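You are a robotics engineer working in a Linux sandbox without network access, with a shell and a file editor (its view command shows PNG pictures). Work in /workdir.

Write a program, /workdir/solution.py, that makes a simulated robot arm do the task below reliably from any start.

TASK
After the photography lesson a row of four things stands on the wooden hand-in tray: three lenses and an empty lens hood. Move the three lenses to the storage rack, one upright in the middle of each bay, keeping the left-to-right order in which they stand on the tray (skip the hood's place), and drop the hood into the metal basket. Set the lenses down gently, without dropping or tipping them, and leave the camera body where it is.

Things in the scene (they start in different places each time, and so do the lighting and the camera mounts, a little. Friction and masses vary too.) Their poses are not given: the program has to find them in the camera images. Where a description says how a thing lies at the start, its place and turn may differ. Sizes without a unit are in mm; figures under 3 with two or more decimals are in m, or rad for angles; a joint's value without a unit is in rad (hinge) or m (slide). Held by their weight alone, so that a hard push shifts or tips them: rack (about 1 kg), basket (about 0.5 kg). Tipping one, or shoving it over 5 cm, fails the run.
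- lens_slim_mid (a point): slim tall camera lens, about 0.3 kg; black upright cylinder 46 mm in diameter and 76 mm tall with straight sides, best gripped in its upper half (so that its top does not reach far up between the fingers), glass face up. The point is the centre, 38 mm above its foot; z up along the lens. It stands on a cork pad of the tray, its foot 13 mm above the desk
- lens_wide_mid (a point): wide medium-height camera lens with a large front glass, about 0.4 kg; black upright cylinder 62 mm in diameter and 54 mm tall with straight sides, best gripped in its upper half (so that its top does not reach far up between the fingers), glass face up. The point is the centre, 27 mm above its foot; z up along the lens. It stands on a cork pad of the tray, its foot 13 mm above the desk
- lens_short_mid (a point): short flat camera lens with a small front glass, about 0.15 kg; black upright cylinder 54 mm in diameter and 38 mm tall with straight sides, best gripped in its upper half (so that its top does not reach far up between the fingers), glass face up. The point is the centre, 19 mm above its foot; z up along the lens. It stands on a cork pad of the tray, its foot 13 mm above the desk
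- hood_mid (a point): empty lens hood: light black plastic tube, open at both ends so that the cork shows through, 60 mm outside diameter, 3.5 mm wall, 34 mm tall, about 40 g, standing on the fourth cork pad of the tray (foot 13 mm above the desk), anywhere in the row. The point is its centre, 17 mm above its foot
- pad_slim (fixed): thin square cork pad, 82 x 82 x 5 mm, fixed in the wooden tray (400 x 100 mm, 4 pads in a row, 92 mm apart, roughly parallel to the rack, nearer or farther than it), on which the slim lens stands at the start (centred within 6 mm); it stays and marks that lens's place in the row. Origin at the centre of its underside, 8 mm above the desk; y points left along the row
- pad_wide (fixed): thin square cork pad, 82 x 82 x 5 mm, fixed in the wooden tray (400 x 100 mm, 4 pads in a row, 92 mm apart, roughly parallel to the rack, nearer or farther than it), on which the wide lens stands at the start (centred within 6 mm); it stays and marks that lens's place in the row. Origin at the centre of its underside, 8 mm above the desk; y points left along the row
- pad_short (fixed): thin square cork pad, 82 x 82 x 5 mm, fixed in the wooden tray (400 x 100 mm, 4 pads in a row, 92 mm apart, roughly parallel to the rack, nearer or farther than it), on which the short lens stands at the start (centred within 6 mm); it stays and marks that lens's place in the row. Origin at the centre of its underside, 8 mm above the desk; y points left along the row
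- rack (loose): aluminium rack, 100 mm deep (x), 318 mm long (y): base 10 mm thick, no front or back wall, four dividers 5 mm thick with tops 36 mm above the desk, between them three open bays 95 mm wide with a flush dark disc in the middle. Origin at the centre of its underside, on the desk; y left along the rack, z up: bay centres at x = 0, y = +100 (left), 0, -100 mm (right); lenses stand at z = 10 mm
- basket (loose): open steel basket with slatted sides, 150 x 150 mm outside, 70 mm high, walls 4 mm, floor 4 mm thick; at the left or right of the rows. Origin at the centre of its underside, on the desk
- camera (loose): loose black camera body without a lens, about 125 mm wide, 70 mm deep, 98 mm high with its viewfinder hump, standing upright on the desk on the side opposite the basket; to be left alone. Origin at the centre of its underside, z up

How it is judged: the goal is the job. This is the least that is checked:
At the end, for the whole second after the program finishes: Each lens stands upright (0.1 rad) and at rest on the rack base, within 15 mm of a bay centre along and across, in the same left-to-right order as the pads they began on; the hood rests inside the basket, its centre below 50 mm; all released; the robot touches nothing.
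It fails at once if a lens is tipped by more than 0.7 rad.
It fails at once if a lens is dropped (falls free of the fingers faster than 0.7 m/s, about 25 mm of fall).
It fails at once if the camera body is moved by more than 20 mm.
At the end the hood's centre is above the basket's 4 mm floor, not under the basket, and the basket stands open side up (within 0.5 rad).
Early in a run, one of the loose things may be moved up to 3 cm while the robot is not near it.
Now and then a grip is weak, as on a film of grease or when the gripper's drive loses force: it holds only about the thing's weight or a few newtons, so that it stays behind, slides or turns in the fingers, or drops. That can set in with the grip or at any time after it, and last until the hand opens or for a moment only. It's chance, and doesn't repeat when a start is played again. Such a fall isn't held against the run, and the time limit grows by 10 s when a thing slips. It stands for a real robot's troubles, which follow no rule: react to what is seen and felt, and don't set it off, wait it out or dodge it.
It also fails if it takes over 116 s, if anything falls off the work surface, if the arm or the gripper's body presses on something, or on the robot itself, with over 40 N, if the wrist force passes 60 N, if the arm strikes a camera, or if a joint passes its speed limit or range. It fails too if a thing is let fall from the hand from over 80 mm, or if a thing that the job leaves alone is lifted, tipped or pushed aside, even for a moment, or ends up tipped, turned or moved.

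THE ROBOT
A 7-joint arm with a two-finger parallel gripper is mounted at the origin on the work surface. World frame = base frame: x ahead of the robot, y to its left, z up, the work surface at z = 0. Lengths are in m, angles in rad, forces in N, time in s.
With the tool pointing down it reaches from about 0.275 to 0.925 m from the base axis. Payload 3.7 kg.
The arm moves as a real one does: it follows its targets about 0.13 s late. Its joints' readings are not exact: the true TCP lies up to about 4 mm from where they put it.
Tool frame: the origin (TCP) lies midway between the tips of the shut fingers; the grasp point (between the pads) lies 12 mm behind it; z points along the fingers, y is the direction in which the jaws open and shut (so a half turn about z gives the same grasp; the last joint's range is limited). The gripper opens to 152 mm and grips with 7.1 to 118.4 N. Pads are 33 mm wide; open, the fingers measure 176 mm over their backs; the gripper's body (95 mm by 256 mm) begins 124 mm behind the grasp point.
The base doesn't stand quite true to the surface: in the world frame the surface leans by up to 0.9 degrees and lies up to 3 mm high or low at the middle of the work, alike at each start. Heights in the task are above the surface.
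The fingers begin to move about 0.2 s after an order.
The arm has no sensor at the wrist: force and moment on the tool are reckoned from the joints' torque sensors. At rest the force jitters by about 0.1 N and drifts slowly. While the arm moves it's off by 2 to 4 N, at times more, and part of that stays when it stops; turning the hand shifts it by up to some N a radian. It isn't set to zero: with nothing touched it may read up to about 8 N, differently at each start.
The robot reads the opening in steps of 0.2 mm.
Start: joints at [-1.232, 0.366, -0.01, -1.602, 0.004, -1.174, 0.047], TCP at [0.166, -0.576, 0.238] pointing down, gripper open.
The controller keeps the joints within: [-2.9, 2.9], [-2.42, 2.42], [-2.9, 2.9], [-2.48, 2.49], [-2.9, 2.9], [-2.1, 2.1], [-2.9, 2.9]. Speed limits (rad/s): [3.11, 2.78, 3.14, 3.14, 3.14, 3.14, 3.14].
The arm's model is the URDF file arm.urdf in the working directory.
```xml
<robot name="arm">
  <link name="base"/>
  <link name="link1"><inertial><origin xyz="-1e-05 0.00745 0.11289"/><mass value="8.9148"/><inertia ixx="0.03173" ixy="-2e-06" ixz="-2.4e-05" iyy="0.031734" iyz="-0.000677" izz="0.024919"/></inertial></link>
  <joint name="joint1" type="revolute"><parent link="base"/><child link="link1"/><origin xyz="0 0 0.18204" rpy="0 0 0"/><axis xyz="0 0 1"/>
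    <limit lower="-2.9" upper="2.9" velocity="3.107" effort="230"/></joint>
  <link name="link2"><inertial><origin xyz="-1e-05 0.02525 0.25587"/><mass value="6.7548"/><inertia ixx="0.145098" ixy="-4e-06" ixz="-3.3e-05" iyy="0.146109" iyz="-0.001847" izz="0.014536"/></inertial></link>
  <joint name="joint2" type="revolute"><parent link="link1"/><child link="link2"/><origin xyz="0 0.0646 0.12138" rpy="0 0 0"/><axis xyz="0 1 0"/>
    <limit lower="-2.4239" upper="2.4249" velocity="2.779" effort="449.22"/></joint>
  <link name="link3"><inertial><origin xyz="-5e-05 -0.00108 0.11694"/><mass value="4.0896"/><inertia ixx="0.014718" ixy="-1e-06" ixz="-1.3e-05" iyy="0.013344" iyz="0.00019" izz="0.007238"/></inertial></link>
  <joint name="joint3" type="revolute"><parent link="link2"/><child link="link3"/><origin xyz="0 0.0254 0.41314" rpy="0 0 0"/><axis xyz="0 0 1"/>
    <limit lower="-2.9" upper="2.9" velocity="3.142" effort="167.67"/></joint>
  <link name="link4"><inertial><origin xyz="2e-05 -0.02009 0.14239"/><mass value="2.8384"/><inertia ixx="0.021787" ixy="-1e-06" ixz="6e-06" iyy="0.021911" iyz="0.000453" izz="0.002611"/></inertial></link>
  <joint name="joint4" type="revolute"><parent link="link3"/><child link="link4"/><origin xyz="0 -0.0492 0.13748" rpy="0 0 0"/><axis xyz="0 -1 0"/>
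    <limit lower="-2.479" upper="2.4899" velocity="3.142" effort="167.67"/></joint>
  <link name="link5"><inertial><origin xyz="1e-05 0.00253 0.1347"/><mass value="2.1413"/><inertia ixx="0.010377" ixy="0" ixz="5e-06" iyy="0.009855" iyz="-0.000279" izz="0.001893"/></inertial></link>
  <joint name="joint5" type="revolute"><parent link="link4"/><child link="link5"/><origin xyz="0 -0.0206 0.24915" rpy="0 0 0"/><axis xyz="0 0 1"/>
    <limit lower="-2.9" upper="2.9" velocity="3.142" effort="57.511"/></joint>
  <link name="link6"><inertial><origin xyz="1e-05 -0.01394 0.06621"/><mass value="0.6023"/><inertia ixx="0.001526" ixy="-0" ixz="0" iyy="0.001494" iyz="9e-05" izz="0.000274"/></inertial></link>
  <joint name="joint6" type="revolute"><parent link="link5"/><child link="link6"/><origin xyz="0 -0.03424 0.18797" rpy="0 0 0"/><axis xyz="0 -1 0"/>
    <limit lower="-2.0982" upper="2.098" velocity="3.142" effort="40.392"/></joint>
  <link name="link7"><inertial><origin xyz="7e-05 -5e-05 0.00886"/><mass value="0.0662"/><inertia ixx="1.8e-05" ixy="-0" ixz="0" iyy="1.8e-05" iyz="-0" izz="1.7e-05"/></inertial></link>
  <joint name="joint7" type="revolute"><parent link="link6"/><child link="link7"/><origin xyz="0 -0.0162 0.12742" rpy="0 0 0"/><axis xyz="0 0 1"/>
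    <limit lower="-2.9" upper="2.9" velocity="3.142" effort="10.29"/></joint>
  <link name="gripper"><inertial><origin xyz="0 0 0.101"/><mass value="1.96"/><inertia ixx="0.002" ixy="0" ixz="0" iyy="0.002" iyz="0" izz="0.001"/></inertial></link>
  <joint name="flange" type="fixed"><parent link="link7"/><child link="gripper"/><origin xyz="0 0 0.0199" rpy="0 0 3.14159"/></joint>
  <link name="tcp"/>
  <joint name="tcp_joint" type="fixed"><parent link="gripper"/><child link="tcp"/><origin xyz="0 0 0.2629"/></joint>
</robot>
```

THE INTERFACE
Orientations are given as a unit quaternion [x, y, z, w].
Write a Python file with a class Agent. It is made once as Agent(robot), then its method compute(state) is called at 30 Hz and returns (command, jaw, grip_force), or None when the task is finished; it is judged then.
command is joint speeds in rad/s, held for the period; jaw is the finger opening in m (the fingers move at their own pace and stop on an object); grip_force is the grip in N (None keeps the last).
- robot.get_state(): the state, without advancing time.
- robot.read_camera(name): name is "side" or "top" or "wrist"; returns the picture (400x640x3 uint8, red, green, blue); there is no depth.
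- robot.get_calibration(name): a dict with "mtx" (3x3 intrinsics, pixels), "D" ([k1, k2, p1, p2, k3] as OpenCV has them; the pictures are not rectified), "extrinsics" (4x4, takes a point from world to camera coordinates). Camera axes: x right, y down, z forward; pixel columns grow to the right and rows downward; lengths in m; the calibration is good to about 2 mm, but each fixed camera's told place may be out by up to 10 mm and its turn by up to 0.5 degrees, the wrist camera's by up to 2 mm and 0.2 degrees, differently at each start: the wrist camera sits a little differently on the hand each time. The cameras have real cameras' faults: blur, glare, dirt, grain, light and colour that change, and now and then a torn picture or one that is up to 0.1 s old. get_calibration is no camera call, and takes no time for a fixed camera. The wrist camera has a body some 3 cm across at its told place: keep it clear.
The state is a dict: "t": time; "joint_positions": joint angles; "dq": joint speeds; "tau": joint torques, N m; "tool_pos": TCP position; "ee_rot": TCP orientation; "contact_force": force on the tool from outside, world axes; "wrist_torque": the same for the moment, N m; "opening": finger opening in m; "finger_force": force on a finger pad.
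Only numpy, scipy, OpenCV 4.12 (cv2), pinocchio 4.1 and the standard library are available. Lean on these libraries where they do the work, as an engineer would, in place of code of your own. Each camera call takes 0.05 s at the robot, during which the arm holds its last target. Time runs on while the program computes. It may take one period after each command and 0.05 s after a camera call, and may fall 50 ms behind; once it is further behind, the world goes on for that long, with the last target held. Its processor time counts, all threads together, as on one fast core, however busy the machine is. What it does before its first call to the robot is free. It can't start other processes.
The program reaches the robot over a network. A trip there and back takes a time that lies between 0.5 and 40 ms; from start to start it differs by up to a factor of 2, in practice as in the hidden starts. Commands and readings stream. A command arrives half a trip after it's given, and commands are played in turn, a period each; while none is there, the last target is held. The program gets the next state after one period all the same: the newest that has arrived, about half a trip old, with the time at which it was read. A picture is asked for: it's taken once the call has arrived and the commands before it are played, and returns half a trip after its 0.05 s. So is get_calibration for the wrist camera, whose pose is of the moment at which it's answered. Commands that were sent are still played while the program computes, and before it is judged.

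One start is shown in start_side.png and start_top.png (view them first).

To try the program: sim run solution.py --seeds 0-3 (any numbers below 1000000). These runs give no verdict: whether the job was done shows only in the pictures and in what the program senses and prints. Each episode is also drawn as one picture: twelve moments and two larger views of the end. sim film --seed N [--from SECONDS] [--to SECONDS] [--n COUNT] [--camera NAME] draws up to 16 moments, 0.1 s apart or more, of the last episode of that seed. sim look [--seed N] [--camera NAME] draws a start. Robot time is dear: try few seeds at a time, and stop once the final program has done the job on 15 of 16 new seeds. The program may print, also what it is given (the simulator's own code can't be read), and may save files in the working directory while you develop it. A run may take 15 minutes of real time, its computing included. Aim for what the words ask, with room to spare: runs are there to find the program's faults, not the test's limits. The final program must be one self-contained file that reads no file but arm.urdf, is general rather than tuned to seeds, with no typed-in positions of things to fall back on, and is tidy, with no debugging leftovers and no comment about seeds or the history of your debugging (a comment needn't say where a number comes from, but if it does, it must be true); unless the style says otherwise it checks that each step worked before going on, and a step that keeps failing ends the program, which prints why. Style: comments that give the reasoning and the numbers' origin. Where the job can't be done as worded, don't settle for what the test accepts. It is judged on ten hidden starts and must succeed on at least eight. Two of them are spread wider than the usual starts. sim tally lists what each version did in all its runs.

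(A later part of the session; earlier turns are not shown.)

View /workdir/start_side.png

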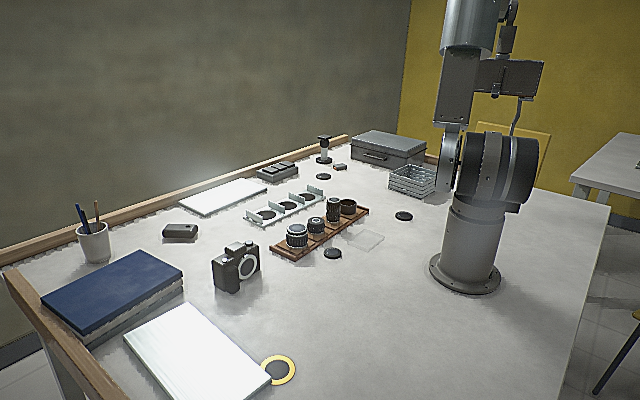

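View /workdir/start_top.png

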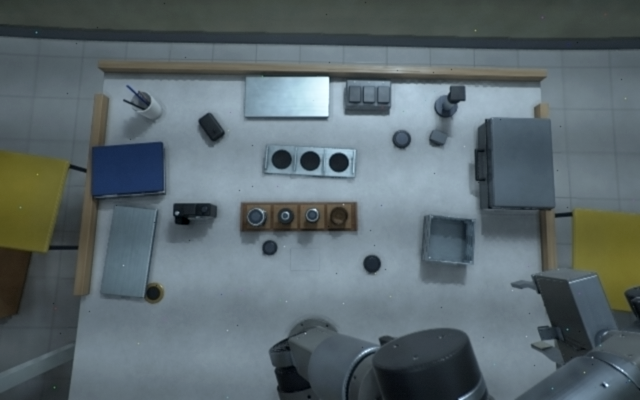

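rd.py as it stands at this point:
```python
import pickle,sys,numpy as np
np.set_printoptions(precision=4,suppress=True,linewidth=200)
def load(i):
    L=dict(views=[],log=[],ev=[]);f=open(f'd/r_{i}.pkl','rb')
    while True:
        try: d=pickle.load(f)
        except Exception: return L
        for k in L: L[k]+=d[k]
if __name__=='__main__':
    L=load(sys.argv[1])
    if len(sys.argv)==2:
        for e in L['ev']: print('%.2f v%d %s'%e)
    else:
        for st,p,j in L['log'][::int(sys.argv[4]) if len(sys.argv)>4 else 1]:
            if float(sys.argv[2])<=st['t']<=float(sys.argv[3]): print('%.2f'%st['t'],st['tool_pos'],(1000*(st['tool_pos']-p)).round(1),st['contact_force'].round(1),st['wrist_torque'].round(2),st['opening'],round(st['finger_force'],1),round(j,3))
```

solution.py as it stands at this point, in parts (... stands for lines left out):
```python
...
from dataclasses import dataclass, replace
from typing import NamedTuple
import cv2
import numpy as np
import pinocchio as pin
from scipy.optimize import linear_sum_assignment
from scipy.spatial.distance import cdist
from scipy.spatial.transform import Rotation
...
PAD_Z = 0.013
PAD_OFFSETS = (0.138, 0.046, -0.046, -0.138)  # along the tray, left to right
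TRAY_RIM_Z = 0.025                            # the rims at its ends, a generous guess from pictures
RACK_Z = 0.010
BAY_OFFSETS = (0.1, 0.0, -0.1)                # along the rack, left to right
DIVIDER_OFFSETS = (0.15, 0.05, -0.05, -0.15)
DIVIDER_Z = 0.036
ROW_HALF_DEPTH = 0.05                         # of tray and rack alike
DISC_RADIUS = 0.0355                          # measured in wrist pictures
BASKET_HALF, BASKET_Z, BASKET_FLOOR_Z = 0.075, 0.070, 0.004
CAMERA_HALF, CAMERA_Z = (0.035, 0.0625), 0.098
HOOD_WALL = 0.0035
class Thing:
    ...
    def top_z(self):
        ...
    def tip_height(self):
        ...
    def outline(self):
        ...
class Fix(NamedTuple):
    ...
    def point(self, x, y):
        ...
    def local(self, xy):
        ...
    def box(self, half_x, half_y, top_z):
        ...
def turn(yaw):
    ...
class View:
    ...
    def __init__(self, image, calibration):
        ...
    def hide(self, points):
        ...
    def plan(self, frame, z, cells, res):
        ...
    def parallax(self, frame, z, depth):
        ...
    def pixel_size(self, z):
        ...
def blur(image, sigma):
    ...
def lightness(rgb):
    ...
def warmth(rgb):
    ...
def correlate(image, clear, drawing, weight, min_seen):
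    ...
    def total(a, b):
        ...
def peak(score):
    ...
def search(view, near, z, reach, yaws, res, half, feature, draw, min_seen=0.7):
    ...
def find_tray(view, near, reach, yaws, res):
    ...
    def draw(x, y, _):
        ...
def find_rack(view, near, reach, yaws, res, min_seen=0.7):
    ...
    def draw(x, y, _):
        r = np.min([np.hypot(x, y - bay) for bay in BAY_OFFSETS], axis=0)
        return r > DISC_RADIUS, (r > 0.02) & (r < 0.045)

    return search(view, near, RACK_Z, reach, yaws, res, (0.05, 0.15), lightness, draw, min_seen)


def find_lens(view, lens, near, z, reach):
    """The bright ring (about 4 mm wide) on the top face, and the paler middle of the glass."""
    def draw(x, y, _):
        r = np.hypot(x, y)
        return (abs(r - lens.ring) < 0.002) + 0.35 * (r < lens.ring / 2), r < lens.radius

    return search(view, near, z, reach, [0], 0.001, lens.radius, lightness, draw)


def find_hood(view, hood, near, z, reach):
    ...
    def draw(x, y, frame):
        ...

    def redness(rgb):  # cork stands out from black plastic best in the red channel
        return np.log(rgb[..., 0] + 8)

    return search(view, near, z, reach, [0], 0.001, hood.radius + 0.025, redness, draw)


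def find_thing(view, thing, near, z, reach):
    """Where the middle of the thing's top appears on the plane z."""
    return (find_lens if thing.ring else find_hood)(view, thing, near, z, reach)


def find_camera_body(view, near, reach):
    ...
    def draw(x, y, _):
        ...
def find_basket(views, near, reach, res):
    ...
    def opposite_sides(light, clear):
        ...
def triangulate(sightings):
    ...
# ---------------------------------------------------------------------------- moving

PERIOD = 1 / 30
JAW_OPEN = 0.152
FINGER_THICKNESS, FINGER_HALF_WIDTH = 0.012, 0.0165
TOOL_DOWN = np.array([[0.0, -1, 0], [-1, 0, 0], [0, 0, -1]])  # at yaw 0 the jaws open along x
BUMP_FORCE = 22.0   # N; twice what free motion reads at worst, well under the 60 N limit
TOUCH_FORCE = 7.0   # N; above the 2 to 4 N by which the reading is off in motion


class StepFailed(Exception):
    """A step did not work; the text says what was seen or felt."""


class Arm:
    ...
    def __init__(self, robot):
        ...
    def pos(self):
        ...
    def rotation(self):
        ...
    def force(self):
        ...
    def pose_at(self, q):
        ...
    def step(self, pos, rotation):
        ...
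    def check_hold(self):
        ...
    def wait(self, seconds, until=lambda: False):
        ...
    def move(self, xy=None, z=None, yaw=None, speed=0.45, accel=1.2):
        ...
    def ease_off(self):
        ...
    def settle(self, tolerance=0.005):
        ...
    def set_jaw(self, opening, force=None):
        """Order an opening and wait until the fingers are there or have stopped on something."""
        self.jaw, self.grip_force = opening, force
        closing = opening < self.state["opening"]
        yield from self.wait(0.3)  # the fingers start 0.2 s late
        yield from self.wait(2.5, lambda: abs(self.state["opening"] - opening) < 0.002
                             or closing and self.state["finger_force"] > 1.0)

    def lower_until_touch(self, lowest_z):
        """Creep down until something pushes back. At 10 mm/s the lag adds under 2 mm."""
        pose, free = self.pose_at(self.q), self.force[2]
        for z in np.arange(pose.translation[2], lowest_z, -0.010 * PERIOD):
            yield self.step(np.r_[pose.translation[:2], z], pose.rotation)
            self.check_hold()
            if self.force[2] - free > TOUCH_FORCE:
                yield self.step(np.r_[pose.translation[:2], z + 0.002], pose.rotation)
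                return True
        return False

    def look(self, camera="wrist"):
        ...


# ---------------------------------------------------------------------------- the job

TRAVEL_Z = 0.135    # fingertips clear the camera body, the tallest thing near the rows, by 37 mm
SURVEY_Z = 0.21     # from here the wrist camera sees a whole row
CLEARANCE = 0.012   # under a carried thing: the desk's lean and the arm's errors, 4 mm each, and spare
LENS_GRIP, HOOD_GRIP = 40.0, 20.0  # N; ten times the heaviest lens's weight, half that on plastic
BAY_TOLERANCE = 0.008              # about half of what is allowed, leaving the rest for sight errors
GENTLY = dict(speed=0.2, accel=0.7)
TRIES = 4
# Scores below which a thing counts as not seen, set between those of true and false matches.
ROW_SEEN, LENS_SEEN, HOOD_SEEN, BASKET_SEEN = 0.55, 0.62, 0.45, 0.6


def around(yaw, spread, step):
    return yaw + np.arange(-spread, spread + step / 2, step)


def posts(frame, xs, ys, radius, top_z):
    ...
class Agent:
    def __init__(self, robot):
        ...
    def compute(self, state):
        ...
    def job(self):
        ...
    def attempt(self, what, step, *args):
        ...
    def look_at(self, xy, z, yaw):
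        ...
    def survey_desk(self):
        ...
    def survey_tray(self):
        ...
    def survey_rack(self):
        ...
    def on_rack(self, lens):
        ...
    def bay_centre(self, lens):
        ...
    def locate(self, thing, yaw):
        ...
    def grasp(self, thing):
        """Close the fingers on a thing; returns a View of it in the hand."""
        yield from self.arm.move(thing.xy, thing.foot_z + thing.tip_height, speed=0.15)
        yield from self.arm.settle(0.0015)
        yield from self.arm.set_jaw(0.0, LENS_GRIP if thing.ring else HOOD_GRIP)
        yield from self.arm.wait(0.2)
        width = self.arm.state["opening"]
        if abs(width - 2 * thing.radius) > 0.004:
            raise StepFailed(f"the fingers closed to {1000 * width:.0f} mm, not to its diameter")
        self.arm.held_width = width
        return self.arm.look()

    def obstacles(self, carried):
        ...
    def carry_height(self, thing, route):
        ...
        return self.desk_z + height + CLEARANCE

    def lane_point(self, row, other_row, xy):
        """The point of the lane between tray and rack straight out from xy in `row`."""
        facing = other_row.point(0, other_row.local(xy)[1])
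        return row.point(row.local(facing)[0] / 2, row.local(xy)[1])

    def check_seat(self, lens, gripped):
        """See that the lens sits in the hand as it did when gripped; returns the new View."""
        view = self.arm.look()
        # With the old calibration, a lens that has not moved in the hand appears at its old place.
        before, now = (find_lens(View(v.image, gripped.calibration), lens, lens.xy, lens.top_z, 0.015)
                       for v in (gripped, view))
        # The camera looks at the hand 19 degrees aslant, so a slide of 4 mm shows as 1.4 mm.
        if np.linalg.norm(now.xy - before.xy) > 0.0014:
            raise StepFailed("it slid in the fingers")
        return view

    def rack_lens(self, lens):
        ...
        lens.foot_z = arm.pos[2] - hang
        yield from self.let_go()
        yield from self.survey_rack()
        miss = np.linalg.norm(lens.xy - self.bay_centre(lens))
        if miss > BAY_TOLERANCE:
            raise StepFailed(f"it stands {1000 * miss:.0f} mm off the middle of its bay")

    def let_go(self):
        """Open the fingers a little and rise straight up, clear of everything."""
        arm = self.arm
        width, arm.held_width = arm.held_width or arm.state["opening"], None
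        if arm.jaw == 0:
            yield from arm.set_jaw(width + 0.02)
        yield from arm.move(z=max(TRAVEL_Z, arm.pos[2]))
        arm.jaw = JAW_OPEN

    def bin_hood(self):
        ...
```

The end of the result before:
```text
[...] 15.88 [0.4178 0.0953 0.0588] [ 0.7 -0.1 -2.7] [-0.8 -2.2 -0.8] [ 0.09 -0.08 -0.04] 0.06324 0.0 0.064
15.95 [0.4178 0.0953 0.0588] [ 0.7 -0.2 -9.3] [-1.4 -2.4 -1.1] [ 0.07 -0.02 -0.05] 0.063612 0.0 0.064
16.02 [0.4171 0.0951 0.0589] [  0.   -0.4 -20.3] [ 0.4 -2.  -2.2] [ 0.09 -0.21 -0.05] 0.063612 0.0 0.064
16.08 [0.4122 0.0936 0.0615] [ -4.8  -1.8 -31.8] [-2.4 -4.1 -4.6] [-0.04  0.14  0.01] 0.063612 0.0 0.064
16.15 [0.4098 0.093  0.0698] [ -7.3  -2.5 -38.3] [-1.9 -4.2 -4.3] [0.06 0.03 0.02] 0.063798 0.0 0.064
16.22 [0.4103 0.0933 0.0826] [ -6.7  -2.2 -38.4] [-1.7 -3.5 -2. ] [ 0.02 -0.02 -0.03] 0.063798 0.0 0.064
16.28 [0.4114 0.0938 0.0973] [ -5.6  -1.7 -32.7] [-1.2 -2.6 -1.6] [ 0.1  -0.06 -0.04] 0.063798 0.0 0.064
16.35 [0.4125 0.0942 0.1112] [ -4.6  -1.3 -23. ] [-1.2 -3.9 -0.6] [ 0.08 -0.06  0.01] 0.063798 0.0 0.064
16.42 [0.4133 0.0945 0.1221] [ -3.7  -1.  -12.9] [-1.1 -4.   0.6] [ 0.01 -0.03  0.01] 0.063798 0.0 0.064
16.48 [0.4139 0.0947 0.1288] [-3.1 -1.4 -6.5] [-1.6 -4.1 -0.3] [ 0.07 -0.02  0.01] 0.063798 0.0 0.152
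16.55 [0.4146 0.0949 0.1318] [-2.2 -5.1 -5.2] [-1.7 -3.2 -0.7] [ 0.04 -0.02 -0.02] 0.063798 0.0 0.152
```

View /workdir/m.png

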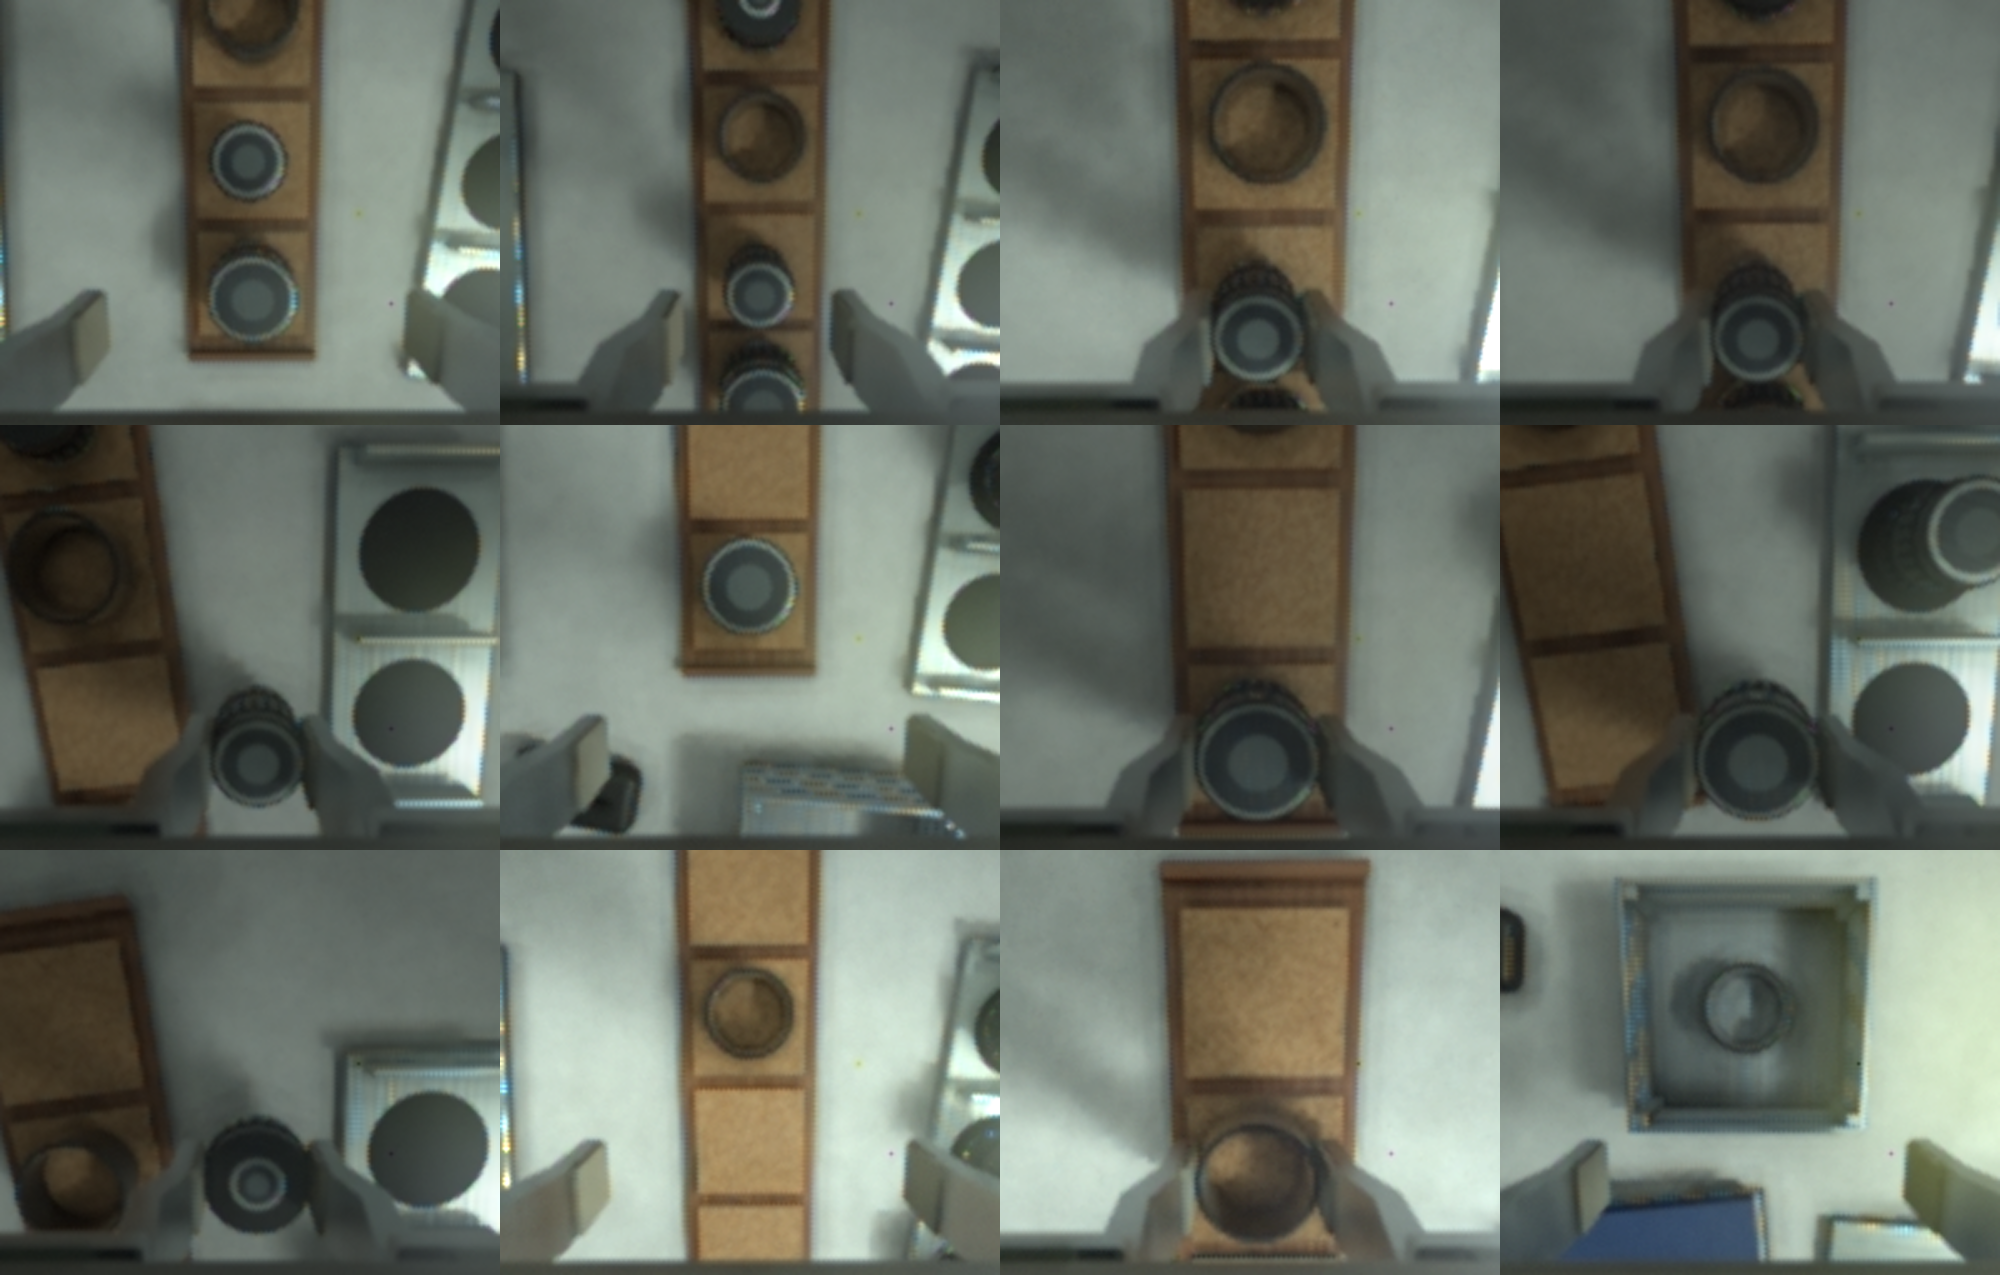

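```bash
cd /workdir; python3 - <<'E'
s=open('solution.py').read()
a=s.index('def find_lens');b=s.index('def find_thing')
s=s[:a]+'''def detail(image):
    """Of a plan with 1 mm cells, the lines a few mm wide, without broad shadows and glare."""
    return blur(image, 0.7) - blur(image, 3)


def find_lens(view, lens, near, z, reach):
    """The bright ring (about 4 mm wide) on the top face, and the paler middle of the glass."""
    def draw(x, y, _):
        r = np.hypot(x, y)
        face = (abs(r - lens.ring) < 0.002) + 0.6 * (r < lens.ring / 2)
        return detail(face), r < lens.radius - 0.0025

    def lines(rgb):  # saturates, so that a ring in shadow counts as much as a glinting one
        return np.tanh(detail(lightness(rgb)) / 0.08)

    return search(view, near, z, reach, [0], 0.001, lens.radius + 0.005, lines, draw)


def find_hood(view, hood, near, z, reach):
    """The dark wall of an upright tube as this camera would see it, with the ground inside."""
    def draw(x, y, frame):
        slices = [view.parallax(frame, z, depth) for depth in np.linspace(0, hood.height, 8)]
        r = np.array([np.hypot(x - shift[0], y - shift[1]) / scale for shift, scale in slices])
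        outside, inside = r.min(axis=0) - hood.radius, r.max(axis=0) < hood.radius - HOOD_WALL
        # The ground inside lies in the tube's shade, so it is drawn half as light.
        return detail((outside > 0) + 0.5 * inside), outside < 0.005

    def lines(rgb):  # cork stands out from black plastic best in the red channel
        return np.tanh(detail(np.log(rgb[..., 0] + 8)) / 0.08)

    return search(view, near, z, reach, [0], 0.001, hood.radius + 0.025, lines, draw)


'''+s[b:]
open('solution.py','w').write(s)
E
cat > v4.py <<'E'
from solution import *
from rd import *
import re
TH={'slim lens':Thing('slim',.023,.076,.0186),'wide lens':Thing('wide',.031,.054,.0268),'short lens':Thing('short',.027,.038,.0115),'hood':Thing('hood',.03,.034)}
for i in sys.argv[1:]:
    L=load(i)
    for t,vi,e in L['ev']:
        m=re.match(r'find_(?:lens|hood) (.*?) \[(.*)\] 0 (.*)',e)
        if not m: continue
        _,im,cal,cl,st=L['views'][vi];v=View(im,cal);th=TH[m[1]];xy=np.array(m[2].split(),float);z=th.top_z+(0.002 if th.ring else 0)
        if st['finger_force']>1: xy=st['tool_pos'][:2];z=st['tool_pos'][2]-th.tip_height+th.height
        f=find_thing(v,th,xy,z,.02);print(vi,m[1],m[3],'->',round(f.score,2),(1000*(f.xy-xy)).round(1),'held'*int(st['finger_force']>1))
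E
python3 v4.py 0145552 > a; python3 v4.py 2617305 >b; paste a b | column -t -s$'\t'
```

```text
bash: column: command not found
```

```bash
cd /workdir; paste a b | expand -t 56
```

```text
1 slim lens 0.22 -> 0.31 [ -1.7 -20. ]                  1 slim lens 0.86 -> 0.92 [ 0.  -1.1] 
1 slim lens 0.75 -> 0.92 [-0.  -0.4]                    1 slim lens 0.28 -> 0.33 [20.  -2.2] 
1 slim lens 0.32 -> 0.32 [1.  1.4]                      1 slim lens 0.31 -> 0.37 [ -6.1 -14.7] 
1 slim lens 0.26 -> 0.25 [-17.7 -10.3]                  1 slim lens 0.32 -> 0.36 [10.9  1.6] 
1 wide lens 0.71 -> 0.93 [-0.  -0.7]                    1 wide lens 0.29 -> 0.27 [  1.2 -12.2] 
1 wide lens 0.41 -> 0.28 [ 0.2 -0.8]                    1 wide lens 0.43 -> 0.31 [2.1 1.1] 
1 wide lens 0.31 -> 0.24 [-2.8  1.6]                    1 wide lens 0.91 -> 0.92 [ 0.1 -0. ] 
1 wide lens 0.34 -> 0.2 [-2.8 -7.4]                     1 wide lens 0.37 -> 0.32 [0.2 2.3] 
1 short lens 0.38 -> 0.47 [-1.4 -0.8]                   1 short lens 0.36 -> 0.26 [ 8.2 -2.1] 
1 short lens 0.42 -> 0.27 [ -2.4 -20. ]                 1 short lens 0.89 -> 0.83 [-0. -0.] 
1 short lens 0.68 -> 0.31 [2.2 0.7]                     1 short lens 0.43 -> 0.23 [2.2 1.7] 
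1 short lens 0.91 -> 0.86 [-0.2  0.2]                   1 short lens 0.59 -> 0.28 [-1.9 -1.7] 
1 hood 0.48 -> 0.39 [-1.2  1.2]                         1 hood 0.48 -> 0.25 [-0.9 -1.9] 
1 hood 0.45 -> 0.26 [ 0.4 18.9]                         1 hood 0.47 -> 0.22 [ 3.  -0.9] 
1 hood 0.57 -> 0.67 [ 0.1 -0.3]                         1 hood 0.44 -> 0.31 [ 0.8 -0. ] 
1 hood 0.62 -> 0.21 [-0.4 -0.2]                         1 hood 0.64 -> 0.48 [-1.   1.1] 
3 slim lens 0.74 -> 0.94 [ 0.  -0.1]                    3 slim lens 0.88 -> 0.96 [ 0.1 -0.2] 
4 slim lens 0.72 -> 0.94 [ 0.3 -0.6]                    4 slim lens 0.88 -> 0.94 [ 0.  -0.9] 
6 slim lens 0.63 -> 0.88 [ 2.3 -0.6] held               6 slim lens 0.76 -> 0.87 [ 0.4 -0.3] held
6 slim lens 0.64 -> 0.88 [ 2.3 -0.6] held               6 slim lens 0.72 -> 0.87 [ 0.4 -0.3] held
7 slim lens 0.63 -> 0.8 [ 2.1 -1. ] held                7 slim lens 0.76 -> 0.85 [ 0.6 -0.5] held
7 slim lens 0.4 -> 0.8 [ 2.1 -1. ] held                 7 slim lens 0.67 -> 0.85 [ 0.6 -0.5] held
8 slim lens 0.74 -> 0.94 [ 0.4 -0.1]                    8 slim lens 0.82 -> 0.9 [ 0.  -0.2] 
9 wide lens 0.71 -> 0.91 [-0.1 -0.1]                    9 wide lens 0.93 -> 0.92 [ 0.  -0.2] 
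10 wide lens 0.62 -> 0.93 [ 0.1 -0.7]                   10 wide lens 0.87 -> 0.89 [ 0.  -0.6] 
12 wide lens 0.58 -> 0.85 [2.1 0.9] held                12 wide lens 0.77 -> 0.87 [0.5 0.3] held
12 wide lens 0.58 -> 0.85 [2.1 0.9] held                12 wide lens 0.77 -> 0.87 [0.5 0.3] held
13 wide lens 0.58 -> 0.76 [2.1 0.9] held                13 wide lens 0.77 -> 0.85 [0.5 0.2] held
13 wide lens 0.47 -> 0.76 [2.1 0.9] held                13 wide lens 0.68 -> 0.85 [0.5 0.2] held
14 slim lens 0.74 -> 0.94 [ 0.4 -0.1]                   14 slim lens 0.84 -> 0.92 [ 0.  -0.3] 
14 wide lens 0.67 -> 0.9 [-0.1 -0.9]                    14 wide lens 0.82 -> 0.85 [-0.3  0.9] 
15 short lens 0.85 -> 0.86 [-0.3  0.2]                  15 short lens 0.93 -> 0.85 [-0.1  0. ] 
16 short lens 0.83 -> 0.86 [ 0.1 -0.5]                  16 short lens 0.88 -> 0.81 [ 0.2 -0.5] 
18 short lens 0.74 -> 0.86 [2.2 0.7] held               18 short lens 0.86 -> 0.79 [0.6 0.2] held
18 short lens 0.8 -> 0.86 [2.2 0.7] held                18 short lens 0.87 -> 0.79 [0.6 0.2] held
19 short lens 0.74 -> 0.81 [2.3 0.5] held               19 short lens 0.86 -> 0.76 [0.5 0.3] held
19 short lens 0.61 -> 0.81 [2.3 0.5] held               19 short lens 0.76 -> 0.76 [0.5 0.3] held
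20 slim lens 0.74 -> 0.94 [ 0.5 -0.1]                   20 slim lens 0.83 -> 0.92 [-0.1 -0.3] 
20 wide lens 0.67 -> 0.89 [-0.3 -0.9]                   20 wide lens 0.83 -> 0.84 [-0.4  1. ] 
20 short lens 0.89 -> 0.79 [0.2 0.2]                    20 short lens 0.94 -> 0.86 [-0.  -0.3] 
23 hood 0.75 -> 0.7 [-0.4  0.1]                         23 hood 0.65 -> 0.67 [-0.1  0. ] 
24 hood 0.73 -> 0.66 [-0.2  0.6]                        24 hood 0.73 -> 0.64 [-0.2  0.6] 
26 hood 0.43 -> 0.57 [-1.2  0.2]                        26 hood 0.59 -> 0.53 [-1.1  1.1] 
29 hood 0.43 -> 0.54 [-1.3 -0.1]                        
29 hood 0.49 -> 0.33 [-1.8 20. ]                        
30 hood 0.27 -> 0.31 [1.1 6.6]                          
33 hood 0.43 -> 0.52 [-1.3  0.1]                        
33 hood 0.47 -> 0.32 [-1.7 20. ]                        
34 hood 0.28 -> 0.33 [1.1 5.9]                          
37 hood 0.43 -> 0.53 [-1.2  0.1]                        
37 hood 0.48 -> 0.32 [-1.8 20. ]                        
38 hood 0.3 -> 0.33 [0.2 5.4]
```

```bash
cd /workdir; cat > ed.py <<'E'
class Ed:
    def __enter__(s): s.t=open('/workdir/solution.py').read(); return s
    def __exit__(s,e,*a):
        if e is None: open('/workdir/solution.py','w').write(s.t)
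    def rep(s,a,b): assert s.t.count(a)==1,(a,s.t.count(a)); s.t=s.t.replace(a,b)
    def span(s,a,b,c):
        i=s.t.index(a); j=s.t.index(b,i) if b else len(s.t); s.t=s.t[:i]+c+s.t[j:]
E
python3 - <<'E'
from ed import Ed
with Ed() as e:
    e.span("    def lower_until_touch","    def look(",'''    def lower_until_touch(self, landing_z, beyond):
        """Lower until something pushes back, at most `beyond` the expected height; True if felt.

        Contact builds up some 30 N per mm and the arm stops late, so the end is a slow creep.
        """
        pose, forces = self.pose_at(self.q), [self.force[2]]
        xy, z = pose.translation[:2], pose.translation[2]
        while z > landing_z - beyond:
            z -= PERIOD * (0.010 if z > landing_z + 0.004 else 0.0035)
            yield self.step(np.r_[xy, z], pose.rotation)
            self.check_hold()
            if self.force[2] - np.median(forces[-15:]) > TOUCH_FORCE:
                yield self.step(np.r_[xy, self.pos[2] + 0.001], pose.rotation)
                return True
            forces.append(self.force[2])
        return False

''')
    e.rep("TOUCH_FORCE = 7.0 ","TOUCH_FORCE = 4.5 ")
    e.span("LENS_GRIP, HOOD_GRIP =","BAY_TOL","GRIP_FORCE = 22.0\n")
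    e.rep("LENS_GRIP if thing.ring else HOOD_GRIP","GRIP_FORCE")
    e.rep("0.55, 0.62, 0.45, 0.6","0.55, 0.58, 0.42, 0.6")
    e.span("    def check_seat","    def let_go",'''    def slide(self, lens, gripped, view):
        """How far a lens has slid down the fingers between two Views."""
        # With the old calibration, a lens that has not moved in the hand appears at its old place.
        before, now = (find_lens(View(v.image, gripped.calibration), lens, lens.xy, lens.top_z, 0.015)
                       for v in (gripped, view))
        sight = np.r_[lens.xy, lens.top_z] - gripped.eye
        return np.linalg.norm(now.xy - before.xy) * abs(sight[2]) / np.linalg.norm(sight[:2])

    def check_seat(self, lens, gripped, landing_z):
        """Look at the held lens and return the View. One that has slid is set down where it is."""
        yield from self.arm.settle()
        view = self.arm.look()
        slide = self.slide(lens, gripped, view)
        if slide > 0.003:
            yield from self.set_down(landing_z + slide)
            raise StepFailed(f"it slid {1000 * slide:.0f} mm in the fingers")
        return view

    def set_down(self, landing_z):
        """Stand the held lens on what is below, expected with the TCP at landing_z."""
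        if self.arm.pos[2] > landing_z + 0.02:
            yield from self.arm.move(z=landing_z + CLEARANCE, speed=0.1, accel=0.4)
            yield from self.arm.settle(0.003)
        return (yield from self.arm.lower_until_touch(landing_z, 0.008))

    def rack_lens(self, lens):
        fresh = lens.foot_z == PAD_Z
        yield from self.locate(lens, (self.rack if self.on_rack(lens) else self.tray).yaw)
        if fresh:
            self.desk_z = lens.foot_z - PAD_Z
        if np.linalg.norm(lens.xy - self.bay_centre(lens)) > BAY_TOLERANCE / 2:
            yield from self.carry_lens(lens)
        yield from self.let_go()
        yield from self.survey_rack()
        miss = np.linalg.norm(lens.xy - self.bay_centre(lens))
        if miss > BAY_TOLERANCE:
            raise StepFailed(f"it stands {1000 * miss:.0f} mm off the middle of its bay")

    def carry_lens(self, lens):
        arm = self.arm
        entry = self.lane_point(self.rack, self.tray, self.bay_centre(lens))
        routes = [[]] if self.on_rack(lens) else [
            [entry], [self.lane_point(self.tray, self.rack, lens.xy), entry]]
        heights = [self.carry_height(lens, route + [self.bay_centre(lens)]) for route in routes]
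        gripped = yield from self.grasp(lens)
        # The jaws centre the lens across the row; along it, it stays where it stood.
        off_centre = (0, Fix(arm.pos[:2], self.tray.yaw).local(lens.xy)[1])
        start_z, hang = arm.pos[2], arm.pos[2] - lens.foot_z
        try:
            yield from arm.move(z=start_z + CLEARANCE, **GENTLY)
            yield from self.check_seat(lens, gripped, start_z)
            yield from arm.move(z=min(heights), **GENTLY)
            for xy in routes[np.argmin(heights)]:
                yield from arm.move(xy, yaw=self.rack.yaw, **GENTLY)
            view = yield from self.check_seat(lens, gripped, self.desk_z + hang)
            view.hide(replace(lens, xy=arm.pos[:2], foot_z=arm.pos[2] - hang).outline())
            for other in self.lenses:
                view.hide(other.outline())
            rack = find_rack(view, self.rack.xy, 0.035, [self.rack.yaw], 0.0015, 0.15)
            if rack.score > 0.75 and np.linalg.norm(rack.xy - self.rack.xy) > 0.005:
                self.rack = rack
                yield from arm.move(self.lane_point(rack, self.tray, self.bay_centre(lens)), **GENTLY)
            yield from arm.move(self.bay_centre(lens) - turn(self.rack.yaw) @ off_centre, **GENTLY)
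            yield from arm.settle(0.003)
            landing_z = self.desk_z + RACK_Z + hang + self.slide(lens, gripped, arm.look())
            if not (yield from self.set_down(landing_z)):
                raise StepFailed("its foot was not felt to meet the rack")
        finally:
            lens.xy, lens.foot_z = arm.pos[:2], self.desk_z + RACK_Z

''')
    e.rep("""set_jaw(width + 0.02)
        yield from arm.move(z=max(TRAVEL_Z, arm.pos[2]))""","""set_jaw(width + 0.028)
        yield from arm.move(z=max(TRAVEL_Z, arm.pos[2]), **GENTLY)""")
E
cat >> dbg_tail.py <<'E'
_sl=_B.slide
def _s2(s,*a):
    r=_sl(s,*a);_ev('slide',round(1000*r,1));return r
_B.slide=_s2
E
cat solution.py dbg_tail.py > dev.py; time sim run dev.py --seeds 2-7
```

```text
seed 2: ran (63.41 s, 0.85 s of it while the program computed)
  peaks (forces smoothed over 0.04 s; joint_speed as a share of its limit): {'wrist_N': 5.15, 'joint_speed': 0.4}
  printed:
    id 3716547
    Done: the lenses were seen in their bays and the hood in the basket.
    miss mm [('slim lens', 1, array([-0.1, -0.1])), ('wide lens', 2, array([ 0.1, -2.2])), ('short lens', 0, array([0.9, 1.1]))]
seed 3: ran (69.84 s, 0.8 s of it while the program computed)
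  peaks (forces smoothed over 0.04 s; joint_speed as a share of its limit): {'wrist_N': 12.56, 'joint_speed': 0.35}
  printed:
    id 1912839
    13.5 s, racking the slim lens: it slid 6 mm in the fingers
    Done: the lenses were seen in their bays and the hood in the basket.
    miss mm [('slim lens', 0, array([2.1, 0.1])), ('wide lens', 1, array([ 2.2, -0.7])), ('short lens', 2, array([ 1.9, -0.5]))]
seed 4: ran (70.61 s, 0.82 s of it while the program computed)
  peaks (forces smoothed over 0.04 s; joint_speed as a share of its limit): {'wrist_N': 5.69, 'joint_speed': 0.42}
  printed:
    id 1484074
    60.4 s, putting the hood in the basket: it is not to be seen in the basket
    63.4 s, putting the hood in the basket: it is not to be seen standing upright
    66.3 s, putting the hood in the basket: it is not to be seen standing upright
    69.3 s, putting the hood in the basket: it is not to be seen standing upright
    Stopped: putting the hood in the basket failed 4 times
    miss mm [('slim lens', 2, array([ 0.4, -0.3])), ('wide lens', 1, array([1.1, 1. ])), ('short lens', 0, array([1. , 0.8]))]
seed 5: ran (72.83 s, 0.82 s of it while the program computed)
  peaks (forces smoothed over 0.04 s; joint_speed as a share of its limit): {'wrist_N': 7.41, 'joint_speed': 0.36}
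  printed:
    id 1916798
    62.6 s, putting the hood in the basket: it is not to be seen in the basket
    65.7 s, putting the hood in the basket: it is not to be seen standing upright
    68.6 s, putting the hood in the basket: it is not to be seen standing upright
    71.5 s, putting the hood in the basket: it is not to be seen standing upright
    Stopped: putting the hood in the basket failed 4 times
    miss mm [('slim lens', 2, array([-0.4, -1.1])), ('wide lens', 1, array([-0.1,  0.6])), ('short lens', 0, array([0.6, 0.3]))]
seed 6: ran (73.08 s, 0.85 s of it while the program computed)
  peaks (forces smoothed over 0.04 s; joint_speed as a share of its limit): {'wrist_N': 5.08, 'joint_speed': 0.4}
  printed:
    id 4158276
    62.9 s, putting the hood in the basket: it is not to be seen in the basket
    65.9 s, putting the hood in the basket: it is not to be seen standing upright
    68.8 s, putting the hood in the basket: it is not to be seen standing upright
    71.8 s, putting the hood in the basket: it is not to be seen standing upright
    Stopped: putting the hood in the basket failed 4 times
    miss mm [('slim lens', 0, array([-0.8, -0.4])), ('wide lens', 1, array([-0. , -1.8])), ('short lens', 2, array([ 0. , -1.1]))]
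seed 7: ran (66.46 s, 0.79 s of it while the program computed)
  peaks (forces smoothed over 0.04 s; joint_speed as a share of its limit): {'wrist_N': 8.6, 'joint_speed': 0.35}
  printed:
    id 2262543
    45.4 s, racking the short lens: its foot was not felt to meet the rack
    Done: the lenses were seen in their bays and the hood in the basket.
    miss mm [('slim lens', 1, array([ 3.3, -0.4])), ('wide lens', 0, array([3. , 0.7])), ('short lens', 2, array([ 3.6, -0.8]))]
seed 2 drawn, picture: /workdir/pics/film_13_2.png
seed 3 drawn, picture: /workdir/pics/film_13_3.png
seed 4 drawn, picture: /workdir/pics/film_13_4.png
seed 5 drawn, picture: /workdir/pics/film_13_5.png
seed 6 drawn, picture: /workdir/pics/film_13_6.png
seed 7 drawn, picture: /workdir/pics/film_13_7.png
6 run

real	2m48.605s
user	0m0.015s
sys	0m0.018s
```

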